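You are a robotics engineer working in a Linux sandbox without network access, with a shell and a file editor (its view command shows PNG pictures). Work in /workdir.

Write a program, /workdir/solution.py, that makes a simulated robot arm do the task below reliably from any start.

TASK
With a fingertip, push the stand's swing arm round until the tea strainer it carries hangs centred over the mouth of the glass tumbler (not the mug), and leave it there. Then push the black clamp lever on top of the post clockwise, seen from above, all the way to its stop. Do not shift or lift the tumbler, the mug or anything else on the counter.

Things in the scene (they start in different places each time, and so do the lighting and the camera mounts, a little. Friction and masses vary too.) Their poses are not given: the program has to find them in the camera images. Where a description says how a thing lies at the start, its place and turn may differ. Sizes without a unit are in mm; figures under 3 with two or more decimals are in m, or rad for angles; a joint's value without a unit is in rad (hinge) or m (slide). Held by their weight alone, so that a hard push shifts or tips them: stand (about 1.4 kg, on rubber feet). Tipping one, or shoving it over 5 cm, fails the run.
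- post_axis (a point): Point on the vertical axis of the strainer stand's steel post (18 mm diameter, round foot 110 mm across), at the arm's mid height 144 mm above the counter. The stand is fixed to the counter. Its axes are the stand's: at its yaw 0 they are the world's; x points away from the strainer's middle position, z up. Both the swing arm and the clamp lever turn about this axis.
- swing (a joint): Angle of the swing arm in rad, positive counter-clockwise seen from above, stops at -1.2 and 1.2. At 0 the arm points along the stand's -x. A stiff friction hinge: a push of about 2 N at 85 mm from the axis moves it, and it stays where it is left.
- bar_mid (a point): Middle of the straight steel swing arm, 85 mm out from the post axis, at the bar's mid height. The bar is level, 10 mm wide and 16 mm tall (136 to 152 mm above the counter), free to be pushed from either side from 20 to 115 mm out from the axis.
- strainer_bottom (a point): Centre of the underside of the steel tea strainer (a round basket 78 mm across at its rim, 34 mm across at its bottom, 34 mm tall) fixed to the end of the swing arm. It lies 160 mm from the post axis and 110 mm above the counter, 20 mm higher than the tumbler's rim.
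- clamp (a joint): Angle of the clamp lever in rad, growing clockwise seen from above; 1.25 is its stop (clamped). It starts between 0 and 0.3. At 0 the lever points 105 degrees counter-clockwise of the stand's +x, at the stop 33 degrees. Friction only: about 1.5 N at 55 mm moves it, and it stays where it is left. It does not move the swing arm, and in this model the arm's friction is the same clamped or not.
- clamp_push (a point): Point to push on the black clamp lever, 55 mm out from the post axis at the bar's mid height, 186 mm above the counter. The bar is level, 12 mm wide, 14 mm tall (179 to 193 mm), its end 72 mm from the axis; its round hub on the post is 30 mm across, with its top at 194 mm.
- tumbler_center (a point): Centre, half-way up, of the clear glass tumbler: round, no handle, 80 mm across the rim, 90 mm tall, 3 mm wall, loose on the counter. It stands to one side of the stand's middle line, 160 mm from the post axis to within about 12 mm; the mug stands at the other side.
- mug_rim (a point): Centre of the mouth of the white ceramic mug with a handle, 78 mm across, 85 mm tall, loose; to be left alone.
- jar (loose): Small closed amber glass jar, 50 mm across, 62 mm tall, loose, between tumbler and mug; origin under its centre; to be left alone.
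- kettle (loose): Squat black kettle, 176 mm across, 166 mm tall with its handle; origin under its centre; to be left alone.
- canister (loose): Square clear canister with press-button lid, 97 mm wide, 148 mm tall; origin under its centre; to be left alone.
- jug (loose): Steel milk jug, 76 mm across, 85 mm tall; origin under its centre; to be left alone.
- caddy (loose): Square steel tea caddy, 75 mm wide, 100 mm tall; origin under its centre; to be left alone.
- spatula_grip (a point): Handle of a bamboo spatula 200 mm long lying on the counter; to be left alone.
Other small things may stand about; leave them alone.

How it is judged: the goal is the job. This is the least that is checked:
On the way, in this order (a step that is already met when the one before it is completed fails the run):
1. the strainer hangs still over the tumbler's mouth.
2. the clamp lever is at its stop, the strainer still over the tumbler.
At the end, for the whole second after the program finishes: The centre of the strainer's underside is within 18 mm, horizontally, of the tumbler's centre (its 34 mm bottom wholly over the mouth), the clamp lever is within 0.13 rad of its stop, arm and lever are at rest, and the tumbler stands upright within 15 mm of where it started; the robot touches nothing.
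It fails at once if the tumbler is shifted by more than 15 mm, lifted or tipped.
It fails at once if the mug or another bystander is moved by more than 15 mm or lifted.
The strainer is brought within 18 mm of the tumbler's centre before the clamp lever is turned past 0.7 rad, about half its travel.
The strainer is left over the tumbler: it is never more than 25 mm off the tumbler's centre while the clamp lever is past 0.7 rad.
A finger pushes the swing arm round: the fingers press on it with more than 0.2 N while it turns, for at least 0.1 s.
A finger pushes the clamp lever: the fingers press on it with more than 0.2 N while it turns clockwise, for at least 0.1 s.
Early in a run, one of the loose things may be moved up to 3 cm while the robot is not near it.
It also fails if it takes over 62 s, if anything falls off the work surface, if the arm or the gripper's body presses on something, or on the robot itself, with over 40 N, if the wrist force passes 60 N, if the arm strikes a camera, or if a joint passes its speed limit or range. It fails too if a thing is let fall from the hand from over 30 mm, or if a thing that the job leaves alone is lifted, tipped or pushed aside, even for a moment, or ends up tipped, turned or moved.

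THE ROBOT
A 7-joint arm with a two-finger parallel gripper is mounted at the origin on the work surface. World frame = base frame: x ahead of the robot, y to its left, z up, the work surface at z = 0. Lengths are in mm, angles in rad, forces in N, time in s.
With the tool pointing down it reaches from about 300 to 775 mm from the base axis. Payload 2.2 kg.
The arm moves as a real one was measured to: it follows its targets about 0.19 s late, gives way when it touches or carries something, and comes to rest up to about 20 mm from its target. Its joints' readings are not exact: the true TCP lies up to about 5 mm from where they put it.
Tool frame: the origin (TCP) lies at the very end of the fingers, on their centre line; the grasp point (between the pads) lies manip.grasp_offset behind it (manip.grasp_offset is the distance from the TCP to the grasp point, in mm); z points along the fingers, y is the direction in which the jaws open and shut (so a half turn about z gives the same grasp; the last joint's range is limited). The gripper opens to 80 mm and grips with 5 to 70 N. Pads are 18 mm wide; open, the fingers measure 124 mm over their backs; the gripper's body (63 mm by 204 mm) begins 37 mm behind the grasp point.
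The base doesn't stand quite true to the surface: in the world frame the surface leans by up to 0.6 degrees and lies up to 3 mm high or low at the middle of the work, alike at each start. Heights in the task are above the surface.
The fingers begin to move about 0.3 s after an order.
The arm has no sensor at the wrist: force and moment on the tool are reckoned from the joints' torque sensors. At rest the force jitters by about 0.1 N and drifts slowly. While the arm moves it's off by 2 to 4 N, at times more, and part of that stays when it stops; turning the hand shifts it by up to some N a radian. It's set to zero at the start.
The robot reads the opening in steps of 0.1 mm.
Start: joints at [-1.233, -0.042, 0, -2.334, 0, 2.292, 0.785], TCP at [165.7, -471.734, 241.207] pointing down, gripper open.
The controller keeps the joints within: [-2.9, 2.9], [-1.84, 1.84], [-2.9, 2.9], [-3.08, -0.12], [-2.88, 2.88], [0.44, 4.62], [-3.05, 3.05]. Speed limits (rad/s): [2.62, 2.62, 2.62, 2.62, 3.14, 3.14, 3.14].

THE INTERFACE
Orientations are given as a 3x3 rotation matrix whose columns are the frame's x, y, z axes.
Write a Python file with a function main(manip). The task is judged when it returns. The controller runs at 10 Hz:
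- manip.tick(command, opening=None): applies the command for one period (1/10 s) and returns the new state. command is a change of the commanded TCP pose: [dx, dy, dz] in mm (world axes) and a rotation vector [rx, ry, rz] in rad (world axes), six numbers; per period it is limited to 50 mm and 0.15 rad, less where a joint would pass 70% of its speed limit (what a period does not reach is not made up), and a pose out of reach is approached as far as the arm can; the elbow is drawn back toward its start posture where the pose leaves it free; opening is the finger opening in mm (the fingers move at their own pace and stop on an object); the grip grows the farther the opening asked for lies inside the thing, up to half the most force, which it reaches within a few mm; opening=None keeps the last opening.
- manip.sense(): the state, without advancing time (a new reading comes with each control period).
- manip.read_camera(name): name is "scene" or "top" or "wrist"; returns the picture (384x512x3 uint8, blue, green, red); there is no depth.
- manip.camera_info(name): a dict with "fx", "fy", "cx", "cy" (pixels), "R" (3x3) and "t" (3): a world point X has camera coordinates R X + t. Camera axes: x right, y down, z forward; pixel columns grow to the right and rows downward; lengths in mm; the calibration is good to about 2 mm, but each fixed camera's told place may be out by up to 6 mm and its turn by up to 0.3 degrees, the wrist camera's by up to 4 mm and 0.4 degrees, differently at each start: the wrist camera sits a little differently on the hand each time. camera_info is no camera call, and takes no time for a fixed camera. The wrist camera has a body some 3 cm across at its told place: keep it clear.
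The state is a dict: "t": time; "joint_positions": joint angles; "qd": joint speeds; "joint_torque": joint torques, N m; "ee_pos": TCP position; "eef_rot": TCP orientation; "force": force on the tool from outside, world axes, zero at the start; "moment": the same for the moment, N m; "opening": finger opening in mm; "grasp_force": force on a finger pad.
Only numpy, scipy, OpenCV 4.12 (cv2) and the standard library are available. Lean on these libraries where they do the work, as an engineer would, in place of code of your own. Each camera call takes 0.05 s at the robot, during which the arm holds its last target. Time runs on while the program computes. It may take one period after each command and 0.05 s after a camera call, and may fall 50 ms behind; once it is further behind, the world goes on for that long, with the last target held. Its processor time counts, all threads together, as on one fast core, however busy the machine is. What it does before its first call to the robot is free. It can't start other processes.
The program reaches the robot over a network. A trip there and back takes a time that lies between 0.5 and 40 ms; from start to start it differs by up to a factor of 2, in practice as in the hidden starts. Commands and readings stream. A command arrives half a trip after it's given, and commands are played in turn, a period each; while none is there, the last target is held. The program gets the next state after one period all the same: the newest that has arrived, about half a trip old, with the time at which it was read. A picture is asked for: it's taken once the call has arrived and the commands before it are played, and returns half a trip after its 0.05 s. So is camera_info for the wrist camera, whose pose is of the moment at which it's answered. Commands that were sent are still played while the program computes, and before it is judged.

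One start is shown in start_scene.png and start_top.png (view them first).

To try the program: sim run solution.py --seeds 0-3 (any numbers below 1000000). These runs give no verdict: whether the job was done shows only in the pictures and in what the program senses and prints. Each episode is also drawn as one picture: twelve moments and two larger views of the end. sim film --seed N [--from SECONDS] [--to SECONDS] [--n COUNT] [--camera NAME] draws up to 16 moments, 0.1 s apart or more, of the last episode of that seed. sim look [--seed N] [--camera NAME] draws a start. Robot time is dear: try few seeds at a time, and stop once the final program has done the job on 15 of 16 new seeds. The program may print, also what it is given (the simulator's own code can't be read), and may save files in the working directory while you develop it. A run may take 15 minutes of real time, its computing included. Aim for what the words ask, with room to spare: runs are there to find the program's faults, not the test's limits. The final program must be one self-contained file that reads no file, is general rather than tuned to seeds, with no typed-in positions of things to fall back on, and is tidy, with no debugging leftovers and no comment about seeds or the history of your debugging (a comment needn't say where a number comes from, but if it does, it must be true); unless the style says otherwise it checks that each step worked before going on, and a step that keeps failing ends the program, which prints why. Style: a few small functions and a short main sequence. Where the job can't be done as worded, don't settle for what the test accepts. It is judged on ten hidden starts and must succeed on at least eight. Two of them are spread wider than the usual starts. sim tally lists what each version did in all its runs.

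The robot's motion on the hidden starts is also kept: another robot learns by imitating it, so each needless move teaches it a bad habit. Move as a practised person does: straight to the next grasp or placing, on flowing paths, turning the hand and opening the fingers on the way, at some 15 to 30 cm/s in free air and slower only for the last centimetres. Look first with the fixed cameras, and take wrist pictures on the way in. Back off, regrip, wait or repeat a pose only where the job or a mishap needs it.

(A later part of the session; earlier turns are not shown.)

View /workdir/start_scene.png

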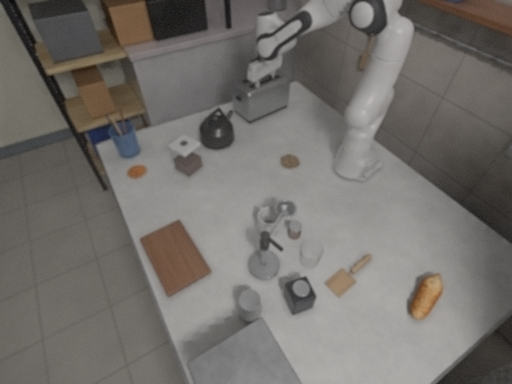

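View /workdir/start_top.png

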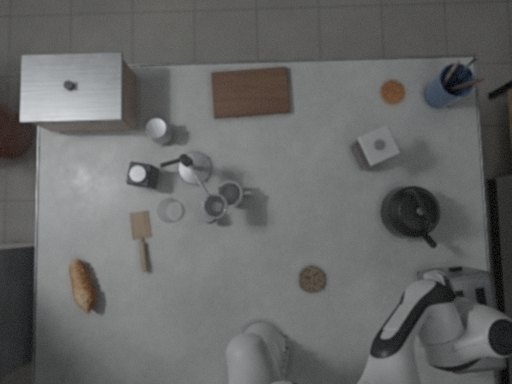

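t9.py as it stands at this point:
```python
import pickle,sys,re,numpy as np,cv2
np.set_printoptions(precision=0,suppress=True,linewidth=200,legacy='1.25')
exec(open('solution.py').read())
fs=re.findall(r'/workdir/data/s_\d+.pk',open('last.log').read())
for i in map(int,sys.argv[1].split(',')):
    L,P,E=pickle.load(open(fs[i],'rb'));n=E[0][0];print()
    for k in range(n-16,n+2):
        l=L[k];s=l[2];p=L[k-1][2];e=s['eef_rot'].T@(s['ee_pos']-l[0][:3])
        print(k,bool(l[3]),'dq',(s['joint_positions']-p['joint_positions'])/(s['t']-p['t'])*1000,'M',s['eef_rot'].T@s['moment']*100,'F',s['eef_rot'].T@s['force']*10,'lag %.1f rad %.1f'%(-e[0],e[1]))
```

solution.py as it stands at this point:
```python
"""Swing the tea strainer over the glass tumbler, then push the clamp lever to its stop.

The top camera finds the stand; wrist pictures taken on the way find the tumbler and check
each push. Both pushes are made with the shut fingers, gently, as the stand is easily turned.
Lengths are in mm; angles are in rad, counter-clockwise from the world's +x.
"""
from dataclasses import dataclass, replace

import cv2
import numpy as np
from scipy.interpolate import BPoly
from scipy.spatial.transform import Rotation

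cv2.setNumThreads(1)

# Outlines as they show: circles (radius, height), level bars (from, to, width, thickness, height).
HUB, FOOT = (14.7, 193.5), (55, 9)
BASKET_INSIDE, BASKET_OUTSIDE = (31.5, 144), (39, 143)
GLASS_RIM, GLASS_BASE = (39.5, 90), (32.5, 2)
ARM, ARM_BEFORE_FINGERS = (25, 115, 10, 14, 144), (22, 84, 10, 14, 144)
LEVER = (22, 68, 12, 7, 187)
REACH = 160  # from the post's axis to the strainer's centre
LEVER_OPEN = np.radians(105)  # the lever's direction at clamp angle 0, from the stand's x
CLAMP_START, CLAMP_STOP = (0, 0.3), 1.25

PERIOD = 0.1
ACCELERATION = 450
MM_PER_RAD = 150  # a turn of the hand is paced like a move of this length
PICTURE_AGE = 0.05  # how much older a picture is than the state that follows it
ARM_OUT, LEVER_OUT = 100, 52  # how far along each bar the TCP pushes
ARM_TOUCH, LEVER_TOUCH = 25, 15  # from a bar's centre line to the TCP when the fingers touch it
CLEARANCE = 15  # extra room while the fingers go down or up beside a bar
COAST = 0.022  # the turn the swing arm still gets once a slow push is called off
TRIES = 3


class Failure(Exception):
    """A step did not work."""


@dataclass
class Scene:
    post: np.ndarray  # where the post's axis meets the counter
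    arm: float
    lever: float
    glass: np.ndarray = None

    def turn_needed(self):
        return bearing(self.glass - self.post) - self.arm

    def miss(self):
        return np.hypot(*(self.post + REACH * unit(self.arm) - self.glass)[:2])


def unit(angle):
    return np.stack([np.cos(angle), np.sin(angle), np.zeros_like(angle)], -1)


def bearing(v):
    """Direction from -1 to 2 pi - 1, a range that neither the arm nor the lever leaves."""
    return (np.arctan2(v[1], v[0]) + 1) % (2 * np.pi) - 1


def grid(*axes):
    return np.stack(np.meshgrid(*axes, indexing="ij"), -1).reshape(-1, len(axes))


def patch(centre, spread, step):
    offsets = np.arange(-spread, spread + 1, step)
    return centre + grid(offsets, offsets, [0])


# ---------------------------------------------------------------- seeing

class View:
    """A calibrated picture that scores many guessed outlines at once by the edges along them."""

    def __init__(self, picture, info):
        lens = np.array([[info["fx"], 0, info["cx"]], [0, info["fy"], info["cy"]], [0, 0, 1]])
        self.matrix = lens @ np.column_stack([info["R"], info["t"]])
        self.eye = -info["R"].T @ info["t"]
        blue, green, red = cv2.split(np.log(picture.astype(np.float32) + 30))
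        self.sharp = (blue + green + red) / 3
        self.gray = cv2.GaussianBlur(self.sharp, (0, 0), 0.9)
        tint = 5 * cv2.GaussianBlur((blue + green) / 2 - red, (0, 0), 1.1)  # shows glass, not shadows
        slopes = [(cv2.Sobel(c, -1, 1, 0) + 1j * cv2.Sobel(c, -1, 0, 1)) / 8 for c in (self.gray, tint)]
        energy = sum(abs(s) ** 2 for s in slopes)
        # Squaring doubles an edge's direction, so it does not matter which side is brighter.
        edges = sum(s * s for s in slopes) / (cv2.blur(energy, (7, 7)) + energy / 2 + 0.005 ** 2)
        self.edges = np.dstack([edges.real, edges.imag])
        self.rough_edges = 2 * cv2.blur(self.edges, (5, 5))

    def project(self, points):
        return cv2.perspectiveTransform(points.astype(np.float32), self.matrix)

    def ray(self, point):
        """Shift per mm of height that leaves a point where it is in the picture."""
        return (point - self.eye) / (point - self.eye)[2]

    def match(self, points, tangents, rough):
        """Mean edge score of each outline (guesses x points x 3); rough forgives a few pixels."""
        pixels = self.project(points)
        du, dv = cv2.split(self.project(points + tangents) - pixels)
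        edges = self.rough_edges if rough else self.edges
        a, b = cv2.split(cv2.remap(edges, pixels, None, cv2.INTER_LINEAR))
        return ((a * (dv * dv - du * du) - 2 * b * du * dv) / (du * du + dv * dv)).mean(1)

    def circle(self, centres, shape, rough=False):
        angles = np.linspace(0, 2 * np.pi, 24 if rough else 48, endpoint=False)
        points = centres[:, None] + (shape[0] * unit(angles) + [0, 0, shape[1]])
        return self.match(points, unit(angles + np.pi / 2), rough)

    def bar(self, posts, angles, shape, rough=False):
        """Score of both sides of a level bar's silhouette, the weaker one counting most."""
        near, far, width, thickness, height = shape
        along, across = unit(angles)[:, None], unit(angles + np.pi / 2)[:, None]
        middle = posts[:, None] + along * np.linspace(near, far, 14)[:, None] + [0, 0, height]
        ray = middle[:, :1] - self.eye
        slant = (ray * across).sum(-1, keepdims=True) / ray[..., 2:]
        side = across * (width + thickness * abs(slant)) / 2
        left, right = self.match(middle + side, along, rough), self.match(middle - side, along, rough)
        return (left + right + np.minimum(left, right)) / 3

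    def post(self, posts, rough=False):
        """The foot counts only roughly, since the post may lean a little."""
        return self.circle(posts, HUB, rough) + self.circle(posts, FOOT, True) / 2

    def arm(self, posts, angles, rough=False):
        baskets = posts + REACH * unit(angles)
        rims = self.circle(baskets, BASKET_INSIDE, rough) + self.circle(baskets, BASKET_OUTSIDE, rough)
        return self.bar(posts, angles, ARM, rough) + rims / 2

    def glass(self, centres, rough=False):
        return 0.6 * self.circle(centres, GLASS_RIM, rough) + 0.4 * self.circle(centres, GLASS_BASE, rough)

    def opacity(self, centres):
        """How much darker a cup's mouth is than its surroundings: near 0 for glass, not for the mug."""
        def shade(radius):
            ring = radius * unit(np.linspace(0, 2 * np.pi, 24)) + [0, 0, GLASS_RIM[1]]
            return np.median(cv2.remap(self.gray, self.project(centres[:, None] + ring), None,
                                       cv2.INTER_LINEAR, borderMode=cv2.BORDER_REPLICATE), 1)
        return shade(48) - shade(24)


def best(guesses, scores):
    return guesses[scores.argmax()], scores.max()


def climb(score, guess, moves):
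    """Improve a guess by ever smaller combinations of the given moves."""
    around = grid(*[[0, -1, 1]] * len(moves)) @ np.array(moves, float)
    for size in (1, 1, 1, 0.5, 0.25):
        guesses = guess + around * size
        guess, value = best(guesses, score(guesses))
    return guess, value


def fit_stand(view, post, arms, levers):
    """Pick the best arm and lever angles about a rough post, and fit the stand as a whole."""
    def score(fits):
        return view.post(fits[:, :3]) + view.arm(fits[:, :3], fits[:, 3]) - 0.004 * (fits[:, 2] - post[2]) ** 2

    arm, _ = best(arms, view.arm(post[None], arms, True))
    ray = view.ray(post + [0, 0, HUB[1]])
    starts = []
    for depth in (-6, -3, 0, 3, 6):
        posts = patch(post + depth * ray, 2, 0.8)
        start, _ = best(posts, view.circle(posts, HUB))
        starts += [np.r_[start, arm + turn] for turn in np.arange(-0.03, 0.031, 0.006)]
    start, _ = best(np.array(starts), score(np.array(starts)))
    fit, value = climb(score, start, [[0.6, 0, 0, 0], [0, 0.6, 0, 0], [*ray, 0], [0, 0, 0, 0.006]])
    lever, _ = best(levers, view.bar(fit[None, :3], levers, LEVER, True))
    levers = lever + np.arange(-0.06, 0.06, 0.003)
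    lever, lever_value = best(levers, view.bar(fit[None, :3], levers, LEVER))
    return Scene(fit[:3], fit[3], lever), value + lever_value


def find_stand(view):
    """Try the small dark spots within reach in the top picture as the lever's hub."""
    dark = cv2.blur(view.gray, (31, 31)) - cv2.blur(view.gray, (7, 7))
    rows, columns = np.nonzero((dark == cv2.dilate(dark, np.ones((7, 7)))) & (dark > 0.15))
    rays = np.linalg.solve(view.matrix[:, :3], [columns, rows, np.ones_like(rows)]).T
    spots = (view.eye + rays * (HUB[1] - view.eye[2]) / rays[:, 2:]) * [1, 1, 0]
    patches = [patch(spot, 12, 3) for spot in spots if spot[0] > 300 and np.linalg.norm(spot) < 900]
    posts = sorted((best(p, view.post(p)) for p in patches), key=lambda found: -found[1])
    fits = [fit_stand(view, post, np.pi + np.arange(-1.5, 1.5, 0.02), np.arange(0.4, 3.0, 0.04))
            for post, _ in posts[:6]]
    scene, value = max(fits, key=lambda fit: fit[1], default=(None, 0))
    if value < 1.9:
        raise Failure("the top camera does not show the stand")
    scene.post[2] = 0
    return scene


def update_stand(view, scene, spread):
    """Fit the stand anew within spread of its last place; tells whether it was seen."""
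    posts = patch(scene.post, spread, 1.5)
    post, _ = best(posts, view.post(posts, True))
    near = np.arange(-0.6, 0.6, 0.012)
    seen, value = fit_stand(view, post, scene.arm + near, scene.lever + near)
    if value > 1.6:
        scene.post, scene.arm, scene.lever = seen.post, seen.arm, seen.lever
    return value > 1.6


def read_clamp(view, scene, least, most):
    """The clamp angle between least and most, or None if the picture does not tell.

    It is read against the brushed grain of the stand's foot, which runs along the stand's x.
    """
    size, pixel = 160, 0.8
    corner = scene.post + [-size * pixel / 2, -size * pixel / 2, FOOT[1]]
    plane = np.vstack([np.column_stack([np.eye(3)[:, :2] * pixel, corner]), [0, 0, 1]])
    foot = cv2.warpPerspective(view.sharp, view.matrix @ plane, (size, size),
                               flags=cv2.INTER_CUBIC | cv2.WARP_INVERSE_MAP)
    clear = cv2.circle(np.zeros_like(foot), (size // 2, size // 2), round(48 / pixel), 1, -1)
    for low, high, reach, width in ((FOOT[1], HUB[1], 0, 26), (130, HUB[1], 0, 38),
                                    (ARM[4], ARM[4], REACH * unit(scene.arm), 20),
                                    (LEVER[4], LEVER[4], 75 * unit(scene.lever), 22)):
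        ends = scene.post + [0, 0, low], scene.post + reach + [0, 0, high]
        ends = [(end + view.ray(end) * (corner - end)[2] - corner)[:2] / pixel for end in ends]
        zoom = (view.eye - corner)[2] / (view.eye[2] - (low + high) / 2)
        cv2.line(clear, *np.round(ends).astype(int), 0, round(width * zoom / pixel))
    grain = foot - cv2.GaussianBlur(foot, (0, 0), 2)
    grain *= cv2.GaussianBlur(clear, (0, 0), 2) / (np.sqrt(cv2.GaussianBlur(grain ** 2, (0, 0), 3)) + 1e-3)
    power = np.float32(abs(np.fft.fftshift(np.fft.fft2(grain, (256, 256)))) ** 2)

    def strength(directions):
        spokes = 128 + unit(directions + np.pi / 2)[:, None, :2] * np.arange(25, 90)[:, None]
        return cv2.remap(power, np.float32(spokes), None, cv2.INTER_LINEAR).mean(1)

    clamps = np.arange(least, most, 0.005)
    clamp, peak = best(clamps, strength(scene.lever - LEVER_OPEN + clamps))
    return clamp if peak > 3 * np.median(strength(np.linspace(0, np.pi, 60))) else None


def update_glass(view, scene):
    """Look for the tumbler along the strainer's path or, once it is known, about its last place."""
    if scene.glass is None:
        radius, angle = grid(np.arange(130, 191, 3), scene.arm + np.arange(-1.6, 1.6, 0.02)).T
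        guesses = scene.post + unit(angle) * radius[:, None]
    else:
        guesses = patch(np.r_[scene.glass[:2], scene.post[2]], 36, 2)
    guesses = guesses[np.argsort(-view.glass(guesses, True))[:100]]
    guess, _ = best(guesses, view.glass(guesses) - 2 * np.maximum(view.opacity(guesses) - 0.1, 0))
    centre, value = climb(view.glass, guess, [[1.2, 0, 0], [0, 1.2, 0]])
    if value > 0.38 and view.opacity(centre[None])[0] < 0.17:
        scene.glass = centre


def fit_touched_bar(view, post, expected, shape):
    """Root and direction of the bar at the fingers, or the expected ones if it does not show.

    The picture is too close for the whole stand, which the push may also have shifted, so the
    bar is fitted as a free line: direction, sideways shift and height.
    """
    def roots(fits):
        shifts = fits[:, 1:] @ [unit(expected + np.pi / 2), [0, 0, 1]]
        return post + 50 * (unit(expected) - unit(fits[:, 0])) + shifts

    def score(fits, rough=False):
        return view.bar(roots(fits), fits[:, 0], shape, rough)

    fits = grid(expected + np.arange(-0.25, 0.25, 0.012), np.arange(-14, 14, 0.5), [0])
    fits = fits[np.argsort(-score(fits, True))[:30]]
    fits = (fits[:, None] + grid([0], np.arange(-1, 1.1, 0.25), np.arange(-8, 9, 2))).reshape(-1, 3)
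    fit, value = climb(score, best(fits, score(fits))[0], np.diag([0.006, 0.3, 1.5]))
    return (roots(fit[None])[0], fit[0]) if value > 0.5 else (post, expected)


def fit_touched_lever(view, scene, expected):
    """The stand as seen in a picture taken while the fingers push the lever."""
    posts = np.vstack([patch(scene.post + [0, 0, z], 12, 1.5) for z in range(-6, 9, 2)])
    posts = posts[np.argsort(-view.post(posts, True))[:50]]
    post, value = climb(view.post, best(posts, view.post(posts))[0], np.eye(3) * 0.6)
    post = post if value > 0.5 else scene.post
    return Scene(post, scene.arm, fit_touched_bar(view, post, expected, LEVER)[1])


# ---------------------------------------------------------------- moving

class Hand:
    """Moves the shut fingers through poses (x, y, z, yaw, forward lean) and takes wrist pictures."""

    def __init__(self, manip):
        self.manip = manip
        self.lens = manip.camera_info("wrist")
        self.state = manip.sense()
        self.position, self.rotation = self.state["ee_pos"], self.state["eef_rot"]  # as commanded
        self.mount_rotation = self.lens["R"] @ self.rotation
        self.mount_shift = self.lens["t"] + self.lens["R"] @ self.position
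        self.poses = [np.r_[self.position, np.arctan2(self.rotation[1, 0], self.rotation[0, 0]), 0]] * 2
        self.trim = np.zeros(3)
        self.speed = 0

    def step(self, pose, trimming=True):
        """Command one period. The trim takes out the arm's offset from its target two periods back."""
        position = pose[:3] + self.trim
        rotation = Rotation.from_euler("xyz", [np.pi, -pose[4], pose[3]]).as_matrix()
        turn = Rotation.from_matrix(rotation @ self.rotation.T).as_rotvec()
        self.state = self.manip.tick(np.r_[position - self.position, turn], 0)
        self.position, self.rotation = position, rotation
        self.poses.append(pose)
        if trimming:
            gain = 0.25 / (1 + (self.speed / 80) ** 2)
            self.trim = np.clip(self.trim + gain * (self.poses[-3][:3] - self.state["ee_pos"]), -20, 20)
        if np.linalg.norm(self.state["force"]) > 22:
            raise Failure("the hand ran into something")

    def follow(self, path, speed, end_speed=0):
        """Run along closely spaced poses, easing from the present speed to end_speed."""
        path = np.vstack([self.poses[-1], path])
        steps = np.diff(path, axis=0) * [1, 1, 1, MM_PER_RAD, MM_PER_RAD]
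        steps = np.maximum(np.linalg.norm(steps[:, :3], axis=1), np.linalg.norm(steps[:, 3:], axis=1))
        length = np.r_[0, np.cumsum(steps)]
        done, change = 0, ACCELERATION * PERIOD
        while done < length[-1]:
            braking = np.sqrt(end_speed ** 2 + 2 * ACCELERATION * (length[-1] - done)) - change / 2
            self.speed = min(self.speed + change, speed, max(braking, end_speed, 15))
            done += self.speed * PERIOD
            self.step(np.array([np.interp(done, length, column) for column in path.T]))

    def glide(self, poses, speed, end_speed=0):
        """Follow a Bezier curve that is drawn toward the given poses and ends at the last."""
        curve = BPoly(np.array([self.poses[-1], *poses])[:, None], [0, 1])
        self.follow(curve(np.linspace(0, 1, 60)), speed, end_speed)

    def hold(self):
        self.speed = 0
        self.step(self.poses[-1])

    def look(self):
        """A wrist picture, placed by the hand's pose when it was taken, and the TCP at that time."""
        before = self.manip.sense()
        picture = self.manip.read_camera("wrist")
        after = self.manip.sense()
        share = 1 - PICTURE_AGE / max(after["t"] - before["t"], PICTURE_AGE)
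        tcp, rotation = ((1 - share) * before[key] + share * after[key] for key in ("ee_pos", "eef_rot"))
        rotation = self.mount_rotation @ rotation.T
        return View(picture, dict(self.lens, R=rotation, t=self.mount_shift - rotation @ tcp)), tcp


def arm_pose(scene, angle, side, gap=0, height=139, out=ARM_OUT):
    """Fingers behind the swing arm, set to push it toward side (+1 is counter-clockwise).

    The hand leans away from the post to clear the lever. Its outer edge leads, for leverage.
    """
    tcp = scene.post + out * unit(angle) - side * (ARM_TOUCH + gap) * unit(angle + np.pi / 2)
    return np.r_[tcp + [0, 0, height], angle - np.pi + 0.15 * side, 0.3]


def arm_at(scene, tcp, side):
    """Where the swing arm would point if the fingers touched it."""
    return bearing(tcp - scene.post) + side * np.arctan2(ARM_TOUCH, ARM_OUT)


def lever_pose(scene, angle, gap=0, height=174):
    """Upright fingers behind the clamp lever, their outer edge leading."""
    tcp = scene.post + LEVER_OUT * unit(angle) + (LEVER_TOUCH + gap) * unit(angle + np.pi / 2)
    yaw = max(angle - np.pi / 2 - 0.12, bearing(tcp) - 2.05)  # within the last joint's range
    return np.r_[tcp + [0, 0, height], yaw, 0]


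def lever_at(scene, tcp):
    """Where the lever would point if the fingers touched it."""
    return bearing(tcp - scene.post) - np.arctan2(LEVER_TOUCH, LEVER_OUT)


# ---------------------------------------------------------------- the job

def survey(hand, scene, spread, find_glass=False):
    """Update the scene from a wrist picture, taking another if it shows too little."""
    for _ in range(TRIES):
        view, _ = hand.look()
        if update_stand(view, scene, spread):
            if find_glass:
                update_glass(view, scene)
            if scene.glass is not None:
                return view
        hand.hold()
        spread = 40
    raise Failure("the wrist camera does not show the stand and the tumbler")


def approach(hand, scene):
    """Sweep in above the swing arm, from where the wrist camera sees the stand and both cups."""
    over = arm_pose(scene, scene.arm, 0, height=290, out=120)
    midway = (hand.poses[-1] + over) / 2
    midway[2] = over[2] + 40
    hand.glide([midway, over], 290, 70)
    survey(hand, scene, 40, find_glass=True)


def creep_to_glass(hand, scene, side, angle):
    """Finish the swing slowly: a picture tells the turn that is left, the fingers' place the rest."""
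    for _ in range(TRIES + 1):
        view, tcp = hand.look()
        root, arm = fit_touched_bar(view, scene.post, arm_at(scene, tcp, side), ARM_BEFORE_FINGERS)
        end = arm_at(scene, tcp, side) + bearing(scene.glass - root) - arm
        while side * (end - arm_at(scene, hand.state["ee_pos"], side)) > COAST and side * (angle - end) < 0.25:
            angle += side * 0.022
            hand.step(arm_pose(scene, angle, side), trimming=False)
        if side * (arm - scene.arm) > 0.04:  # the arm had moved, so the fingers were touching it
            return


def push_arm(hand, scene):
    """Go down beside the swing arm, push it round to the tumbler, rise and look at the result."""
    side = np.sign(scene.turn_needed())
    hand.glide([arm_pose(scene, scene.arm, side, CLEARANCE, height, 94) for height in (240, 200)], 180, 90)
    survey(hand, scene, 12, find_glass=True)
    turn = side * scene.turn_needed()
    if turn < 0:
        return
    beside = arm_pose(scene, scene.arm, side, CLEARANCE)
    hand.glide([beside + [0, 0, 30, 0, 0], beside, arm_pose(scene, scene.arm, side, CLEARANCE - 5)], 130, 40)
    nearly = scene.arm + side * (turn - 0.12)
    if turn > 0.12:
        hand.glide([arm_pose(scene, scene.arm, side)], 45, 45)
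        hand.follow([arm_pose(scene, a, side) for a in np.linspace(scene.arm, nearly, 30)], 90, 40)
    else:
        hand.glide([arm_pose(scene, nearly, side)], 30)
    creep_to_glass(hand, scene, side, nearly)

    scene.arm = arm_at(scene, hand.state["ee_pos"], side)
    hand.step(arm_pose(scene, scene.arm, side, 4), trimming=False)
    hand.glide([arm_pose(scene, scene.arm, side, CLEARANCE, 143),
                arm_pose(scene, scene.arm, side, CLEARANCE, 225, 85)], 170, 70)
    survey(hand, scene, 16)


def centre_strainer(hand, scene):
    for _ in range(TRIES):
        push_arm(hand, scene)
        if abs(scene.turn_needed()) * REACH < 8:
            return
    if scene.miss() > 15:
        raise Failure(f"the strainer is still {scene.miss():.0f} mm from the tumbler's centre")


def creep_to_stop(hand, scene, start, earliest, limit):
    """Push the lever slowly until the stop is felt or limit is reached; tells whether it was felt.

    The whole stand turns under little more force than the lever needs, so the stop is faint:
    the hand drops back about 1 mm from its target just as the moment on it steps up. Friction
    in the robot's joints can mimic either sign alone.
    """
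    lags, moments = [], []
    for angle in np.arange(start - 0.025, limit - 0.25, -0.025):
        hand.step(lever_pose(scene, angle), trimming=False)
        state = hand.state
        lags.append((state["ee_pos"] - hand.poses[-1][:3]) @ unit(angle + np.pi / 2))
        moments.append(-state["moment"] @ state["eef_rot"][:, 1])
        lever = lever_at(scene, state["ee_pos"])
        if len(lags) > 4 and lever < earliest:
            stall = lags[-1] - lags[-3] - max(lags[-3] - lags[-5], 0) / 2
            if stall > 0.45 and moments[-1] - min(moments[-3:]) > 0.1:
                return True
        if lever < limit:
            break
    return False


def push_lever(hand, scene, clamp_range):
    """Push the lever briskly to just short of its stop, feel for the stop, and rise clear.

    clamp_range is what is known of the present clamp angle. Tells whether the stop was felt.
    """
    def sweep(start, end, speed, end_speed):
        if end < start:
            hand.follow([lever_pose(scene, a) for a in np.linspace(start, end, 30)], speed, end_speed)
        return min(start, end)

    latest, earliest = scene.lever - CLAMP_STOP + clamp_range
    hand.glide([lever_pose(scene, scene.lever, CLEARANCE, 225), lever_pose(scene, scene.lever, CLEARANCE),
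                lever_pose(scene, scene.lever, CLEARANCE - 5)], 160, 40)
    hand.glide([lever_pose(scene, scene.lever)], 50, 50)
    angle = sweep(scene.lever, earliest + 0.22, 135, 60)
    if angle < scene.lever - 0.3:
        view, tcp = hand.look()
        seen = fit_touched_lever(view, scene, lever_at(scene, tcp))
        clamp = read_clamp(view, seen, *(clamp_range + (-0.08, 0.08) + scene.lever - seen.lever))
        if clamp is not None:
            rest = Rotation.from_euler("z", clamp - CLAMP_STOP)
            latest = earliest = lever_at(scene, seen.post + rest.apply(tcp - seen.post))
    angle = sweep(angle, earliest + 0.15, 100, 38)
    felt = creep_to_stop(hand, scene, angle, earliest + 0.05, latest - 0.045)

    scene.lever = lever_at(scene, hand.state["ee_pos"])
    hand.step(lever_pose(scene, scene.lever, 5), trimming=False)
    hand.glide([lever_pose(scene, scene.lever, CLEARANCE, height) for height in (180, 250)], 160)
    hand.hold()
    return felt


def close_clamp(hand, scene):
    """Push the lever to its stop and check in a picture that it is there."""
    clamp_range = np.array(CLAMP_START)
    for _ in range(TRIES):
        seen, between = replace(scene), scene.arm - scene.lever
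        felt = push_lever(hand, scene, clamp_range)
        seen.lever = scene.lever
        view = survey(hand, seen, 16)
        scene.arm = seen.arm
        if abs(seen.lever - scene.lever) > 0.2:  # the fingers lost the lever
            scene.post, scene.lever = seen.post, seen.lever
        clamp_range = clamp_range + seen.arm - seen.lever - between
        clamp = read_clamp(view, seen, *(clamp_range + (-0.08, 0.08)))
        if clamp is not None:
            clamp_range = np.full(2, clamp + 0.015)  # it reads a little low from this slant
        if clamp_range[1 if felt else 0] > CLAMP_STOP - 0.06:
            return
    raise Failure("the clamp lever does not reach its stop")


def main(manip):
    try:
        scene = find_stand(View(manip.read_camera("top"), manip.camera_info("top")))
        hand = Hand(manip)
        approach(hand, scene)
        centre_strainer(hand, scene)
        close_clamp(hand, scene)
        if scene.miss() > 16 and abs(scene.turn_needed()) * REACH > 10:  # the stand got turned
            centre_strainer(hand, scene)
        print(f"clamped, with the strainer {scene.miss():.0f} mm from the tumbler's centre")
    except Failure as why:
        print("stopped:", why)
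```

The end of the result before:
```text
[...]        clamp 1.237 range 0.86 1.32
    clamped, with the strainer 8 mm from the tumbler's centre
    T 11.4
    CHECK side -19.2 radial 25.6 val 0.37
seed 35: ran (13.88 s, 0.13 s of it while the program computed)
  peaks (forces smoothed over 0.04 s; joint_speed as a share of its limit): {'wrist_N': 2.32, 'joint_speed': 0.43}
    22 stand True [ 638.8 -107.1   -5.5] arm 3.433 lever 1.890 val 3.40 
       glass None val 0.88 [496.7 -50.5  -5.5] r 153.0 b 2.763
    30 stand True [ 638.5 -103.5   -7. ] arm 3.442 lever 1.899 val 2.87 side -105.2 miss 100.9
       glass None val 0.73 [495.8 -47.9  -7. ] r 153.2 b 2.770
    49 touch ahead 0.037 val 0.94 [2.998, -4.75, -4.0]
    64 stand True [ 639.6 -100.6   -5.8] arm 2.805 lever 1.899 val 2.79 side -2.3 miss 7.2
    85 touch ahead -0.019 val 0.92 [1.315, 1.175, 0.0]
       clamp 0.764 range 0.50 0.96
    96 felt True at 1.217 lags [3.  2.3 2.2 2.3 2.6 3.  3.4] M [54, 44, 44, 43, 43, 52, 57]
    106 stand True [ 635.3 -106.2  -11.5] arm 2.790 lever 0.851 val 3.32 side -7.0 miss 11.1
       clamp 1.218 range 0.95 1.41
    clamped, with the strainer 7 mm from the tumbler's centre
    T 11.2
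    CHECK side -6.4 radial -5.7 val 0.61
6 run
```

```bash
cd /workdir; python3 - <<'E'
import pickle,re,cv2,numpy as np
exec(open('solution.py').read());exec(open('ov.py').read())
f=re.findall(r'/workdir/data/s_\d+.pk',open('last.log').read())[4]
L,P,E=pickle.load(open(f,'rb'));p,i,n,s=P[-1];s=Scene(**s);s.glass=s.glass-s.post
cv2.imwrite('z.png',np.hstack([cv2.resize(cv2.convertScaleAbs(p,alpha=2.2,beta=-90),None,fx=2,fy=2,interpolation=2)[:,200:850],overlay(p,View(p,i),s)[:,200:850],cv2.resize(cv2.convertScaleAbs(P[-2][0],alpha=2.2,beta=-90),None,fx=2,fy=2,interpolation=2)[:,370:]]))
s=open('solution.py').read()
a='''    for _ in range(TRIES):
        seen, between = replace(scene), scene.arm - scene.lever
        felt = push_lever(hand, scene, clamp_range)
'''
assert a in s
s=s.replace(a,'''    seen = replace(scene)  # what the camera shows, while scene keeps to where the fingers touched
    for _ in range(TRIES):
        between = seen.arm - seen.lever
        felt = push_lever(hand, scene, clamp_range)
''')
open('solution.py','w').write(s)
E
```

View /workdir/z.png

```bash
cd /workdir; cat solution.py; python3 -m pyflakes solution.py 2>&1 | head; awk 'length>115' solution.py
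```

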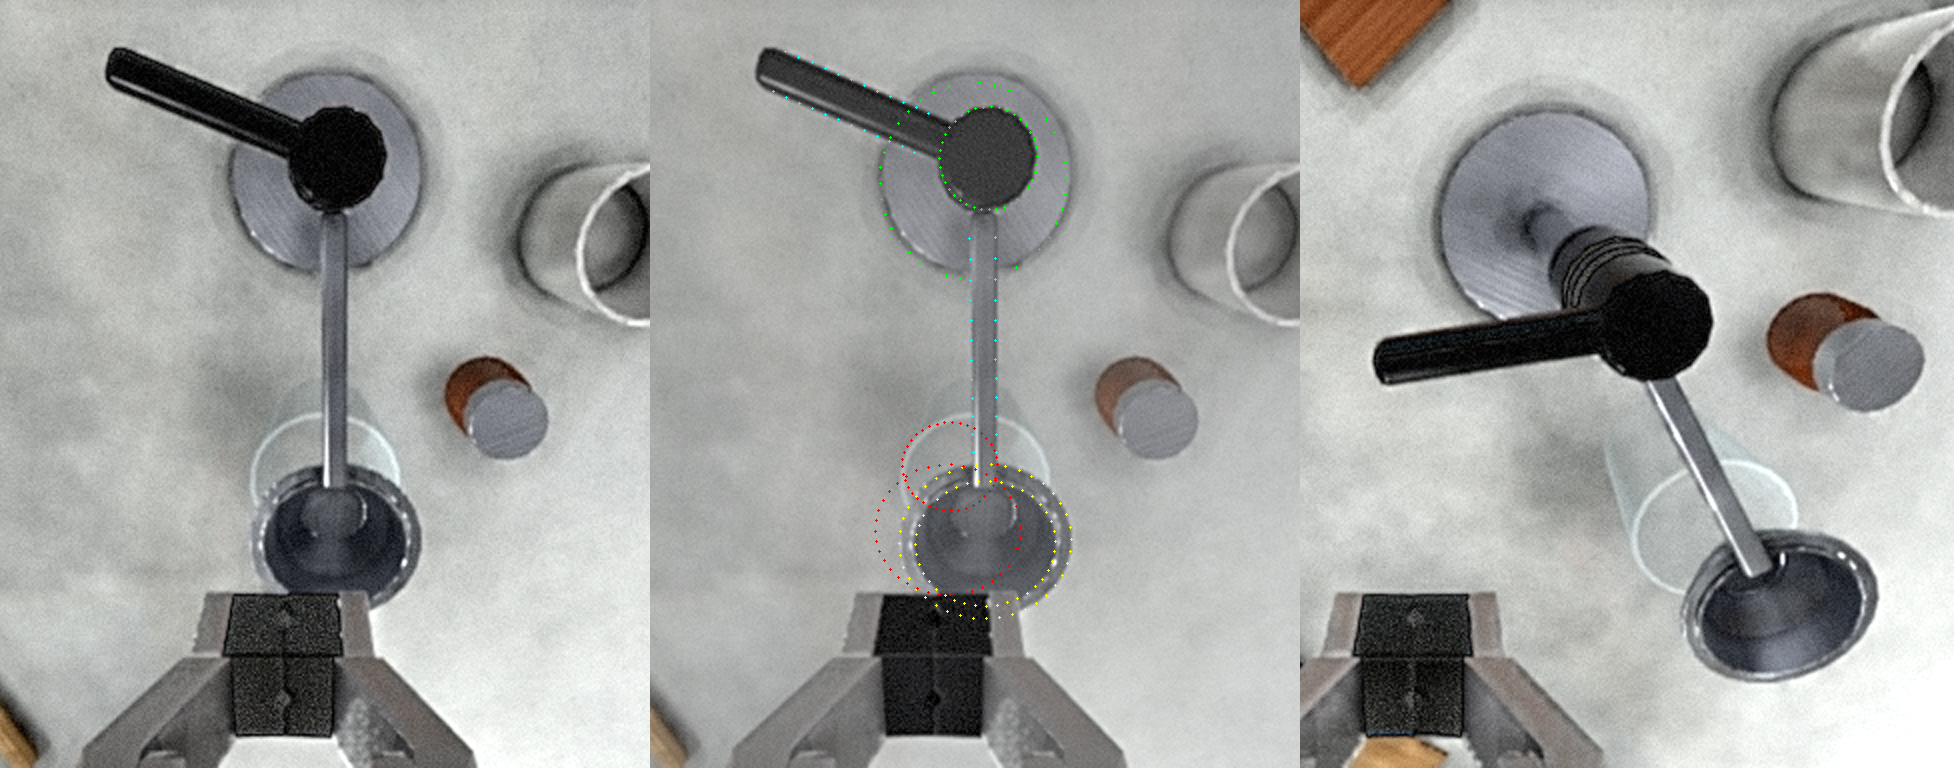

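```text
"""Swing the tea strainer over the glass tumbler, then push the clamp lever to its stop.

The top camera finds the stand; wrist pictures taken on the way find the tumbler and check
each push. Both pushes are made with the shut fingers, gently, as the stand is easily turned.
Lengths are in mm; angles are in rad, counter-clockwise from the world's +x.
"""
from dataclasses import dataclass, replace

import cv2
import numpy as np
from scipy.interpolate import BPoly
from scipy.spatial.transform import Rotation

cv2.setNumThreads(1)

# Outlines as they show: circles (radius, height), level bars (from, to, width, thickness, height).
HUB, FOOT = (14.7, 193.5), (55, 9)
BASKET_INSIDE, BASKET_OUTSIDE = (31.5, 144), (39, 143)
GLASS_RIM, GLASS_BASE = (39.5, 90), (32.5, 2)
ARM, ARM_BEFORE_FINGERS = (25, 115, 10, 14, 144), (22, 84, 10, 14, 144)
LEVER = (22, 68, 12, 7, 187)
REACH = 160  # from the post's axis to the strainer's centre
LEVER_OPEN = np.radians(105)  # the lever's direction at clamp angle 0, from the stand's x
CLAMP_START, CLAMP_STOP = (0, 0.3), 1.25

PERIOD = 0.1
ACCELERATION = 450
MM_PER_RAD = 150  # a turn of the hand is paced like a move of this length
PICTURE_AGE = 0.05  # how much older a picture is than the state that follows it
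ARM_OUT, LEVER_OUT = 100, 52  # how far along each bar the TCP pushes
ARM_TOUCH, LEVER_TOUCH = 25, 15  # from a bar's centre line to the TCP when the fingers touch it
CLEARANCE = 15  # extra room while the fingers go down or up beside a bar
COAST = 0.022  # the turn the swing arm still gets once a slow push is called off
TRIES = 3


class Failure(Exception):
    """A step did not work."""


@dataclass
class Scene:
    post: np.ndarray  # where the post's axis meets the counter
    arm: float
    lever: float
    glass: np.ndarray = None

    def turn_needed(self):
        return bearing(self.glass - self.post) - self.arm

    def miss(self):
        return np.hypot(*(self.post + REACH * unit(self.arm) - self.glass)[:2])


def unit(angle):
    return np.stack([np.cos(angle), np.sin(angle), np.zeros_like(angle)], -1)


def bearing(v):
    """Direction from -1 to 2 pi - 1, a range that neither the arm nor the lever leaves."""
    return (np.arctan2(v[1], v[0]) + 1) % (2 * np.pi) - 1


def grid(*axes):
    return np.stack(np.meshgrid(*axes, indexing="ij"), -1).reshape(-1, len(axes))


def patch(centre, spread, step):
    offsets = np.arange(-spread, spread + 1, step)
    return centre + grid(offsets, offsets, [0])


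# ---------------------------------------------------------------- seeing

class View:
    """A calibrated picture that scores many guessed outlines at once by the edges along them."""

    def __init__(self, picture, info):
        lens = np.array([[info["fx"], 0, info["cx"]], [0, info["fy"], info["cy"]], [0, 0, 1]])
        self.matrix = lens @ np.column_stack([info["R"], info["t"]])
        self.eye = -info["R"].T @ info["t"]
        blue, green, red = cv2.split(np.log(picture.astype(np.float32) + 30))
        self.sharp = (blue + green + red) / 3
        self.gray = cv2.GaussianBlur(self.sharp, (0, 0), 0.9)
        tint = 5 * cv2.GaussianBlur((blue + green) / 2 - red, (0, 0), 1.1)  # shows glass, not shadows
        slopes = [(cv2.Sobel(c, -1, 1, 0) + 1j * cv2.Sobel(c, -1, 0, 1)) / 8 for c in (self.gray, tint)]
        energy = sum(abs(s) ** 2 for s in slopes)
        # Squaring doubles an edge's direction, so it does not matter which side is brighter.
        edges = sum(s * s for s in slopes) / (cv2.blur(energy, (7, 7)) + energy / 2 + 0.005 ** 2)
        self.edges = np.dstack([edges.real, edges.imag])
        self.rough_edges = 2 * cv2.blur(self.edges, (5, 5))

    def project(self, points):
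        return cv2.perspectiveTransform(points.astype(np.float32), self.matrix)

    def ray(self, point):
        """Shift per mm of height that leaves a point where it is in the picture."""
        return (point - self.eye) / (point - self.eye)[2]

    def match(self, points, tangents, rough):
        """Mean edge score of each outline (guesses x points x 3); rough forgives a few pixels."""
        pixels = self.project(points)
        du, dv = cv2.split(self.project(points + tangents) - pixels)
        edges = self.rough_edges if rough else self.edges
        a, b = cv2.split(cv2.remap(edges, pixels, None, cv2.INTER_LINEAR))
        return ((a * (dv * dv - du * du) - 2 * b * du * dv) / (du * du + dv * dv)).mean(1)

    def circle(self, centres, shape, rough=False):
        angles = np.linspace(0, 2 * np.pi, 24 if rough else 48, endpoint=False)
        points = centres[:, None] + (shape[0] * unit(angles) + [0, 0, shape[1]])
        return self.match(points, unit(angles + np.pi / 2), rough)

    def bar(self, posts, angles, shape, rough=False):
        """Score of both sides of a level bar's silhouette, the weaker one counting most."""
        near, far, width, thickness, height = shape
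        along, across = unit(angles)[:, None], unit(angles + np.pi / 2)[:, None]
        middle = posts[:, None] + along * np.linspace(near, far, 14)[:, None] + [0, 0, height]
        ray = middle[:, :1] - self.eye
        slant = (ray * across).sum(-1, keepdims=True) / ray[..., 2:]
        side = across * (width + thickness * abs(slant)) / 2
        left, right = self.match(middle + side, along, rough), self.match(middle - side, along, rough)
        return (left + right + np.minimum(left, right)) / 3

    def post(self, posts, rough=False):
        """The foot counts only roughly, since the post may lean a little."""
        return self.circle(posts, HUB, rough) + self.circle(posts, FOOT, True) / 2

    def arm(self, posts, angles, rough=False):
        baskets = posts + REACH * unit(angles)
        rims = self.circle(baskets, BASKET_INSIDE, rough) + self.circle(baskets, BASKET_OUTSIDE, rough)
        return self.bar(posts, angles, ARM, rough) + rims / 2

    def glass(self, centres, rough=False):
        return 0.6 * self.circle(centres, GLASS_RIM, rough) + 0.4 * self.circle(centres, GLASS_BASE, rough)

    def opacity(self, centres):
        """How much darker a cup's mouth is than its surroundings: near 0 for glass, not for the mug."""
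        def shade(radius):
            ring = radius * unit(np.linspace(0, 2 * np.pi, 24)) + [0, 0, GLASS_RIM[1]]
            return np.median(cv2.remap(self.gray, self.project(centres[:, None] + ring), None,
                                       cv2.INTER_LINEAR, borderMode=cv2.BORDER_REPLICATE), 1)
        return shade(48) - shade(24)


def best(guesses, scores):
    return guesses[scores.argmax()], scores.max()


def climb(score, guess, moves):
    """Improve a guess by ever smaller combinations of the given moves."""
    around = grid(*[[0, -1, 1]] * len(moves)) @ np.array(moves, float)
    for size in (1, 1, 1, 0.5, 0.25):
        guesses = guess + around * size
        guess, value = best(guesses, score(guesses))
    return guess, value


def fit_stand(view, post, arms, levers):
    """Pick the best arm and lever angles about a rough post, and fit the stand as a whole."""
    def score(fits):
        return view.post(fits[:, :3]) + view.arm(fits[:, :3], fits[:, 3]) - 0.004 * (fits[:, 2] - post[2]) ** 2

    arm, _ = best(arms, view.arm(post[None], arms, True))
    ray = view.ray(post + [0, 0, HUB[1]])
    starts = []
    for depth in (-6, -3, 0, 3, 6):
        posts = patch(post + depth * ray, 2, 0.8)
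        start, _ = best(posts, view.circle(posts, HUB))
        starts += [np.r_[start, arm + turn] for turn in np.arange(-0.03, 0.031, 0.006)]
    start, _ = best(np.array(starts), score(np.array(starts)))
    fit, value = climb(score, start, [[0.6, 0, 0, 0], [0, 0.6, 0, 0], [*ray, 0], [0, 0, 0, 0.006]])
    lever, _ = best(levers, view.bar(fit[None, :3], levers, LEVER, True))
    levers = lever + np.arange(-0.06, 0.06, 0.003)
    lever, lever_value = best(levers, view.bar(fit[None, :3], levers, LEVER))
    return Scene(fit[:3], fit[3], lever), value + lever_value


def find_stand(view):
    """Try the small dark spots within reach in the top picture as the lever's hub."""
    dark = cv2.blur(view.gray, (31, 31)) - cv2.blur(view.gray, (7, 7))
    rows, columns = np.nonzero((dark == cv2.dilate(dark, np.ones((7, 7)))) & (dark > 0.15))
    rays = np.linalg.solve(view.matrix[:, :3], [columns, rows, np.ones_like(rows)]).T
    spots = (view.eye + rays * (HUB[1] - view.eye[2]) / rays[:, 2:]) * [1, 1, 0]
    patches = [patch(spot, 12, 3) for spot in spots if spot[0] > 300 and np.linalg.norm(spot) < 900]
    posts = sorted((best(p, view.post(p)) for p in patches), key=lambda found: -found[1])
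    fits = [fit_stand(view, post, np.pi + np.arange(-1.5, 1.5, 0.02), np.arange(0.4, 3.0, 0.04))
            for post, _ in posts[:6]]
    scene, value = max(fits, key=lambda fit: fit[1], default=(None, 0))
    if value < 1.9:
        raise Failure("the top camera does not show the stand")
    scene.post[2] = 0
    return scene


def update_stand(view, scene, spread):
    """Fit the stand anew within spread of its last place; tells whether it was seen."""
    posts = patch(scene.post, spread, 1.5)
    post, _ = best(posts, view.post(posts, True))
    near = np.arange(-0.6, 0.6, 0.012)
    seen, value = fit_stand(view, post, scene.arm + near, scene.lever + near)
    if value > 1.6:
        scene.post, scene.arm, scene.lever = seen.post, seen.arm, seen.lever
    return value > 1.6


def read_clamp(view, scene, least, most):
    """The clamp angle between least and most, or None if the picture does not tell.

    It is read against the brushed grain of the stand's foot, which runs along the stand's x.
    """
    size, pixel = 160, 0.8
    corner = scene.post + [-size * pixel / 2, -size * pixel / 2, FOOT[1]]
    plane = np.vstack([np.column_stack([np.eye(3)[:, :2] * pixel, corner]), [0, 0, 1]])
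    foot = cv2.warpPerspective(view.sharp, view.matrix @ plane, (size, size),
                               flags=cv2.INTER_CUBIC | cv2.WARP_INVERSE_MAP)
    clear = cv2.circle(np.zeros_like(foot), (size // 2, size // 2), round(48 / pixel), 1, -1)
    for low, high, reach, width in ((FOOT[1], HUB[1], 0, 26), (130, HUB[1], 0, 38),
                                    (ARM[4], ARM[4], REACH * unit(scene.arm), 20),
                                    (LEVER[4], LEVER[4], 75 * unit(scene.lever), 22)):
        ends = scene.post + [0, 0, low], scene.post + reach + [0, 0, high]
        ends = [(end + view.ray(end) * (corner - end)[2] - corner)[:2] / pixel for end in ends]
        zoom = (view.eye - corner)[2] / (view.eye[2] - (low + high) / 2)
        cv2.line(clear, *np.round(ends).astype(int), 0, round(width * zoom / pixel))
    grain = foot - cv2.GaussianBlur(foot, (0, 0), 2)
    grain *= cv2.GaussianBlur(clear, (0, 0), 2) / (np.sqrt(cv2.GaussianBlur(grain ** 2, (0, 0), 3)) + 1e-3)
    power = np.float32(abs(np.fft.fftshift(np.fft.fft2(grain, (256, 256)))) ** 2)

    def strength(directions):
        spokes = 128 + unit(directions + np.pi / 2)[:, None, :2] * np.arange(25, 90)[:, None]
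        return cv2.remap(power, np.float32(spokes), None, cv2.INTER_LINEAR).mean(1)

    clamps = np.arange(least, most, 0.005)
    clamp, peak = best(clamps, strength(scene.lever - LEVER_OPEN + clamps))
    return clamp if peak > 3 * np.median(strength(np.linspace(0, np.pi, 60))) else None


def update_glass(view, scene):
    """Look for the tumbler along the strainer's path or, once it is known, about its last place."""
    if scene.glass is None:
        radius, angle = grid(np.arange(130, 191, 3), scene.arm + np.arange(-1.6, 1.6, 0.02)).T
        guesses = scene.post + unit(angle) * radius[:, None]
    else:
        guesses = patch(np.r_[scene.glass[:2], scene.post[2]], 36, 2)
    guesses = guesses[np.argsort(-view.glass(guesses, True))[:100]]
    guess, _ = best(guesses, view.glass(guesses) - 2 * np.maximum(view.opacity(guesses) - 0.1, 0))
    centre, value = climb(view.glass, guess, [[1.2, 0, 0], [0, 1.2, 0]])
    if value > 0.38 and view.opacity(centre[None])[0] < 0.17:
        scene.glass = centre


def fit_touched_bar(view, post, expected, shape):
    """Root and direction of the bar at the fingers, or the expected ones if it does not show.

    The picture is too close for the whole stand, which the push may also have shifted, so the
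    bar is fitted as a free line: direction, sideways shift and height.
    """
    def roots(fits):
        shifts = fits[:, 1:] @ [unit(expected + np.pi / 2), [0, 0, 1]]
        return post + 50 * (unit(expected) - unit(fits[:, 0])) + shifts

    def score(fits, rough=False):
        return view.bar(roots(fits), fits[:, 0], shape, rough)

    fits = grid(expected + np.arange(-0.25, 0.25, 0.012), np.arange(-14, 14, 0.5), [0])
    fits = fits[np.argsort(-score(fits, True))[:30]]
    fits = (fits[:, None] + grid([0], np.arange(-1, 1.1, 0.25), np.arange(-8, 9, 2))).reshape(-1, 3)
    fit, value = climb(score, best(fits, score(fits))[0], np.diag([0.006, 0.3, 1.5]))
    return (roots(fit[None])[0], fit[0]) if value > 0.5 else (post, expected)


def fit_touched_lever(view, scene, expected):
    """The stand as seen in a picture taken while the fingers push the lever."""
    posts = np.vstack([patch(scene.post + [0, 0, z], 12, 1.5) for z in range(-6, 9, 2)])
    posts = posts[np.argsort(-view.post(posts, True))[:50]]
    post, value = climb(view.post, best(posts, view.post(posts))[0], np.eye(3) * 0.6)
    post = post if value > 0.5 else scene.post
    return Scene(post, scene.arm, fit_touched_bar(view, post, expected, LEVER)[1])


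# ---------------------------------------------------------------- moving

class Hand:
    """Moves the shut fingers through poses (x, y, z, yaw, forward lean) and takes wrist pictures."""

    def __init__(self, manip):
        self.manip = manip
        self.lens = manip.camera_info("wrist")
        self.state = manip.sense()
        self.position, self.rotation = self.state["ee_pos"], self.state["eef_rot"]  # as commanded
        self.mount_rotation = self.lens["R"] @ self.rotation
        self.mount_shift = self.lens["t"] + self.lens["R"] @ self.position
        self.poses = [np.r_[self.position, np.arctan2(self.rotation[1, 0], self.rotation[0, 0]), 0]] * 2
        self.trim = np.zeros(3)
        self.speed = 0

    def step(self, pose, trimming=True):
        """Command one period. The trim takes out the arm's offset from its target two periods back."""
        position = pose[:3] + self.trim
        rotation = Rotation.from_euler("xyz", [np.pi, -pose[4], pose[3]]).as_matrix()
        turn = Rotation.from_matrix(rotation @ self.rotation.T).as_rotvec()
        self.state = self.manip.tick(np.r_[position - self.position, turn], 0)
        self.position, self.rotation = position, rotation
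        self.poses.append(pose)
        if trimming:
            gain = 0.25 / (1 + (self.speed / 80) ** 2)
            self.trim = np.clip(self.trim + gain * (self.poses[-3][:3] - self.state["ee_pos"]), -20, 20)
        if np.linalg.norm(self.state["force"]) > 22:
            raise Failure("the hand ran into something")

    def follow(self, path, speed, end_speed=0):
        """Run along closely spaced poses, easing from the present speed to end_speed."""
        path = np.vstack([self.poses[-1], path])
        steps = np.diff(path, axis=0) * [1, 1, 1, MM_PER_RAD, MM_PER_RAD]
        steps = np.maximum(np.linalg.norm(steps[:, :3], axis=1), np.linalg.norm(steps[:, 3:], axis=1))
        length = np.r_[0, np.cumsum(steps)]
        done, change = 0, ACCELERATION * PERIOD
        while done < length[-1]:
            braking = np.sqrt(end_speed ** 2 + 2 * ACCELERATION * (length[-1] - done)) - change / 2
            self.speed = min(self.speed + change, speed, max(braking, end_speed, 15))
            done += self.speed * PERIOD
            self.step(np.array([np.interp(done, length, column) for column in path.T]))

    def glide(self, poses, speed, end_speed=0):
        """Follow a Bezier curve that is drawn toward the given poses and ends at the last."""
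        curve = BPoly(np.array([self.poses[-1], *poses])[:, None], [0, 1])
        self.follow(curve(np.linspace(0, 1, 60)), speed, end_speed)

    def hold(self):
        self.speed = 0
        self.step(self.poses[-1])

    def look(self):
        """A wrist picture, placed by the hand's pose when it was taken, and the TCP at that time."""
        before = self.manip.sense()
        picture = self.manip.read_camera("wrist")
        after = self.manip.sense()
        share = 1 - PICTURE_AGE / max(after["t"] - before["t"], PICTURE_AGE)
        tcp, rotation = ((1 - share) * before[key] + share * after[key] for key in ("ee_pos", "eef_rot"))
        rotation = self.mount_rotation @ rotation.T
        return View(picture, dict(self.lens, R=rotation, t=self.mount_shift - rotation @ tcp)), tcp


def arm_pose(scene, angle, side, gap=0, height=139, out=ARM_OUT):
    """Fingers behind the swing arm, set to push it toward side (+1 is counter-clockwise).

    The hand leans away from the post to clear the lever. Its outer edge leads, for leverage.
    """
    tcp = scene.post + out * unit(angle) - side * (ARM_TOUCH + gap) * unit(angle + np.pi / 2)
    return np.r_[tcp + [0, 0, height], angle - np.pi + 0.15 * side, 0.3]


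def arm_at(scene, tcp, side):
    """Where the swing arm would point if the fingers touched it."""
    return bearing(tcp - scene.post) + side * np.arctan2(ARM_TOUCH, ARM_OUT)


def lever_pose(scene, angle, gap=0, height=174):
    """Upright fingers behind the clamp lever, their outer edge leading."""
    tcp = scene.post + LEVER_OUT * unit(angle) + (LEVER_TOUCH + gap) * unit(angle + np.pi / 2)
    yaw = max(angle - np.pi / 2 - 0.12, bearing(tcp) - 2.05)  # within the last joint's range
    return np.r_[tcp + [0, 0, height], yaw, 0]


def lever_at(scene, tcp):
    """Where the lever would point if the fingers touched it."""
    return bearing(tcp - scene.post) - np.arctan2(LEVER_TOUCH, LEVER_OUT)


# ---------------------------------------------------------------- the job

def survey(hand, scene, spread, find_glass=False):
    """Update the scene from a wrist picture, taking another if it shows too little."""
    for _ in range(TRIES):
        view, _ = hand.look()
        if update_stand(view, scene, spread):
            if find_glass:
                update_glass(view, scene)
            if scene.glass is not None:
                return view
        hand.hold()
        spread = 40
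    raise Failure("the wrist camera does not show the stand and the tumbler")


def approach(hand, scene):
    """Sweep in above the swing arm, from where the wrist camera sees the stand and both cups."""
    over = arm_pose(scene, scene.arm, 0, height=290, out=120)
    midway = (hand.poses[-1] + over) / 2
    midway[2] = over[2] + 40
    hand.glide([midway, over], 290, 70)
    survey(hand, scene, 40, find_glass=True)


def creep_to_glass(hand, scene, side, angle):
    """Finish the swing slowly: a picture tells the turn that is left, the fingers' place the rest."""
    for _ in range(TRIES + 1):
        view, tcp = hand.look()
        root, arm = fit_touched_bar(view, scene.post, arm_at(scene, tcp, side), ARM_BEFORE_FINGERS)
        end = arm_at(scene, tcp, side) + bearing(scene.glass - root) - arm
        while side * (end - arm_at(scene, hand.state["ee_pos"], side)) > COAST and side * (angle - end) < 0.25:
            angle += side * 0.022
            hand.step(arm_pose(scene, angle, side), trimming=False)
        if side * (arm - scene.arm) > 0.04:  # the arm had moved, so the fingers were touching it
            return


def push_arm(hand, scene):
    """Go down beside the swing arm, push it round to the tumbler, rise and look at the result."""
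    side = np.sign(scene.turn_needed())
    hand.glide([arm_pose(scene, scene.arm, side, CLEARANCE, height, 94) for height in (240, 200)], 180, 90)
    survey(hand, scene, 12, find_glass=True)
    turn = side * scene.turn_needed()
    if turn < 0:
        return
    beside = arm_pose(scene, scene.arm, side, CLEARANCE)
    hand.glide([beside + [0, 0, 30, 0, 0], beside, arm_pose(scene, scene.arm, side, CLEARANCE - 5)], 130, 40)
    nearly = scene.arm + side * (turn - 0.12)
    if turn > 0.12:
        hand.glide([arm_pose(scene, scene.arm, side)], 45, 45)
        hand.follow([arm_pose(scene, a, side) for a in np.linspace(scene.arm, nearly, 30)], 90, 40)
    else:
        hand.glide([arm_pose(scene, nearly, side)], 30)
    creep_to_glass(hand, scene, side, nearly)

    scene.arm = arm_at(scene, hand.state["ee_pos"], side)
    hand.step(arm_pose(scene, scene.arm, side, 4), trimming=False)
    hand.glide([arm_pose(scene, scene.arm, side, CLEARANCE, 143),
                arm_pose(scene, scene.arm, side, CLEARANCE, 225, 85)], 170, 70)
    survey(hand, scene, 16)


def centre_strainer(hand, scene):
    for _ in range(TRIES):
        push_arm(hand, scene)
        if abs(scene.turn_needed()) * REACH < 8:
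            return
    if scene.miss() > 15:
        raise Failure(f"the strainer is still {scene.miss():.0f} mm from the tumbler's centre")


def creep_to_stop(hand, scene, start, earliest, limit):
    """Push the lever slowly until the stop is felt or limit is reached; tells whether it was felt.

    The whole stand turns under little more force than the lever needs, so the stop is faint:
    the hand drops back about 1 mm from its target just as the moment on it steps up. Friction
    in the robot's joints can mimic either sign alone.
    """
    lags, moments = [], []
    for angle in np.arange(start - 0.025, limit - 0.25, -0.025):
        hand.step(lever_pose(scene, angle), trimming=False)
        state = hand.state
        lags.append((state["ee_pos"] - hand.poses[-1][:3]) @ unit(angle + np.pi / 2))
        moments.append(-state["moment"] @ state["eef_rot"][:, 1])
        lever = lever_at(scene, state["ee_pos"])
        if len(lags) > 4 and lever < earliest:
            stall = lags[-1] - lags[-3] - max(lags[-3] - lags[-5], 0) / 2
            if stall > 0.45 and moments[-1] - min(moments[-3:]) > 0.1:
                return True
        if lever < limit:
            break
    return False


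def push_lever(hand, scene, clamp_range):
    """Push the lever briskly to just short of its stop, feel for the stop, and rise clear.

    clamp_range is what is known of the present clamp angle. Tells whether the stop was felt.
    """
    def sweep(start, end, speed, end_speed):
        if end < start:
            hand.follow([lever_pose(scene, a) for a in np.linspace(start, end, 30)], speed, end_speed)
        return min(start, end)

    latest, earliest = scene.lever - CLAMP_STOP + clamp_range
    hand.glide([lever_pose(scene, scene.lever, CLEARANCE, 225), lever_pose(scene, scene.lever, CLEARANCE),
                lever_pose(scene, scene.lever, CLEARANCE - 5)], 160, 40)
    hand.glide([lever_pose(scene, scene.lever)], 50, 50)
    angle = sweep(scene.lever, earliest + 0.22, 135, 60)
    if angle < scene.lever - 0.3:
        view, tcp = hand.look()
        seen = fit_touched_lever(view, scene, lever_at(scene, tcp))
        clamp = read_clamp(view, seen, *(clamp_range + (-0.08, 0.08) + scene.lever - seen.lever))
        if clamp is not None:
            rest = Rotation.from_euler("z", clamp - CLAMP_STOP)
            latest = earliest = lever_at(scene, seen.post + rest.apply(tcp - seen.post))
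    angle = sweep(angle, earliest + 0.15, 100, 38)
    felt = creep_to_stop(hand, scene, angle, earliest + 0.05, latest - 0.045)

    scene.lever = lever_at(scene, hand.state["ee_pos"])
    hand.step(lever_pose(scene, scene.lever, 5), trimming=False)
    hand.glide([lever_pose(scene, scene.lever, CLEARANCE, height) for height in (180, 250)], 160)
    hand.hold()
    return felt


def close_clamp(hand, scene):
    """Push the lever to its stop and check in a picture that it is there."""
    clamp_range = np.array(CLAMP_START)
    seen = replace(scene)  # what the camera shows, while scene keeps to where the fingers touched
    for _ in range(TRIES):
        between = seen.arm - seen.lever
        felt = push_lever(hand, scene, clamp_range)
        seen.lever = scene.lever
        view = survey(hand, seen, 16)
        scene.arm = seen.arm
        if abs(seen.lever - scene.lever) > 0.2:  # the fingers lost the lever
            scene.post, scene.lever = seen.post, seen.lever
        clamp_range = clamp_range + seen.arm - seen.lever - between
        clamp = read_clamp(view, seen, *(clamp_range + (-0.08, 0.08)))
        if clamp is not None:
            clamp_range = np.full(2, clamp + 0.015)  # it reads a little low from this slant
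        if clamp_range[1 if felt else 0] > CLAMP_STOP - 0.06:
            return
    raise Failure("the clamp lever does not reach its stop")


def main(manip):
    try:
        scene = find_stand(View(manip.read_camera("top"), manip.camera_info("top")))
        hand = Hand(manip)
        approach(hand, scene)
        centre_strainer(hand, scene)
        close_clamp(hand, scene)
        if scene.miss() > 16 and abs(scene.turn_needed()) * REACH > 10:  # the stand got turned
            centre_strainer(hand, scene)
        print(f"clamped, with the strainer {scene.miss():.0f} mm from the tumbler's centre")
    except Failure as why:
        print("stopped:", why)
```

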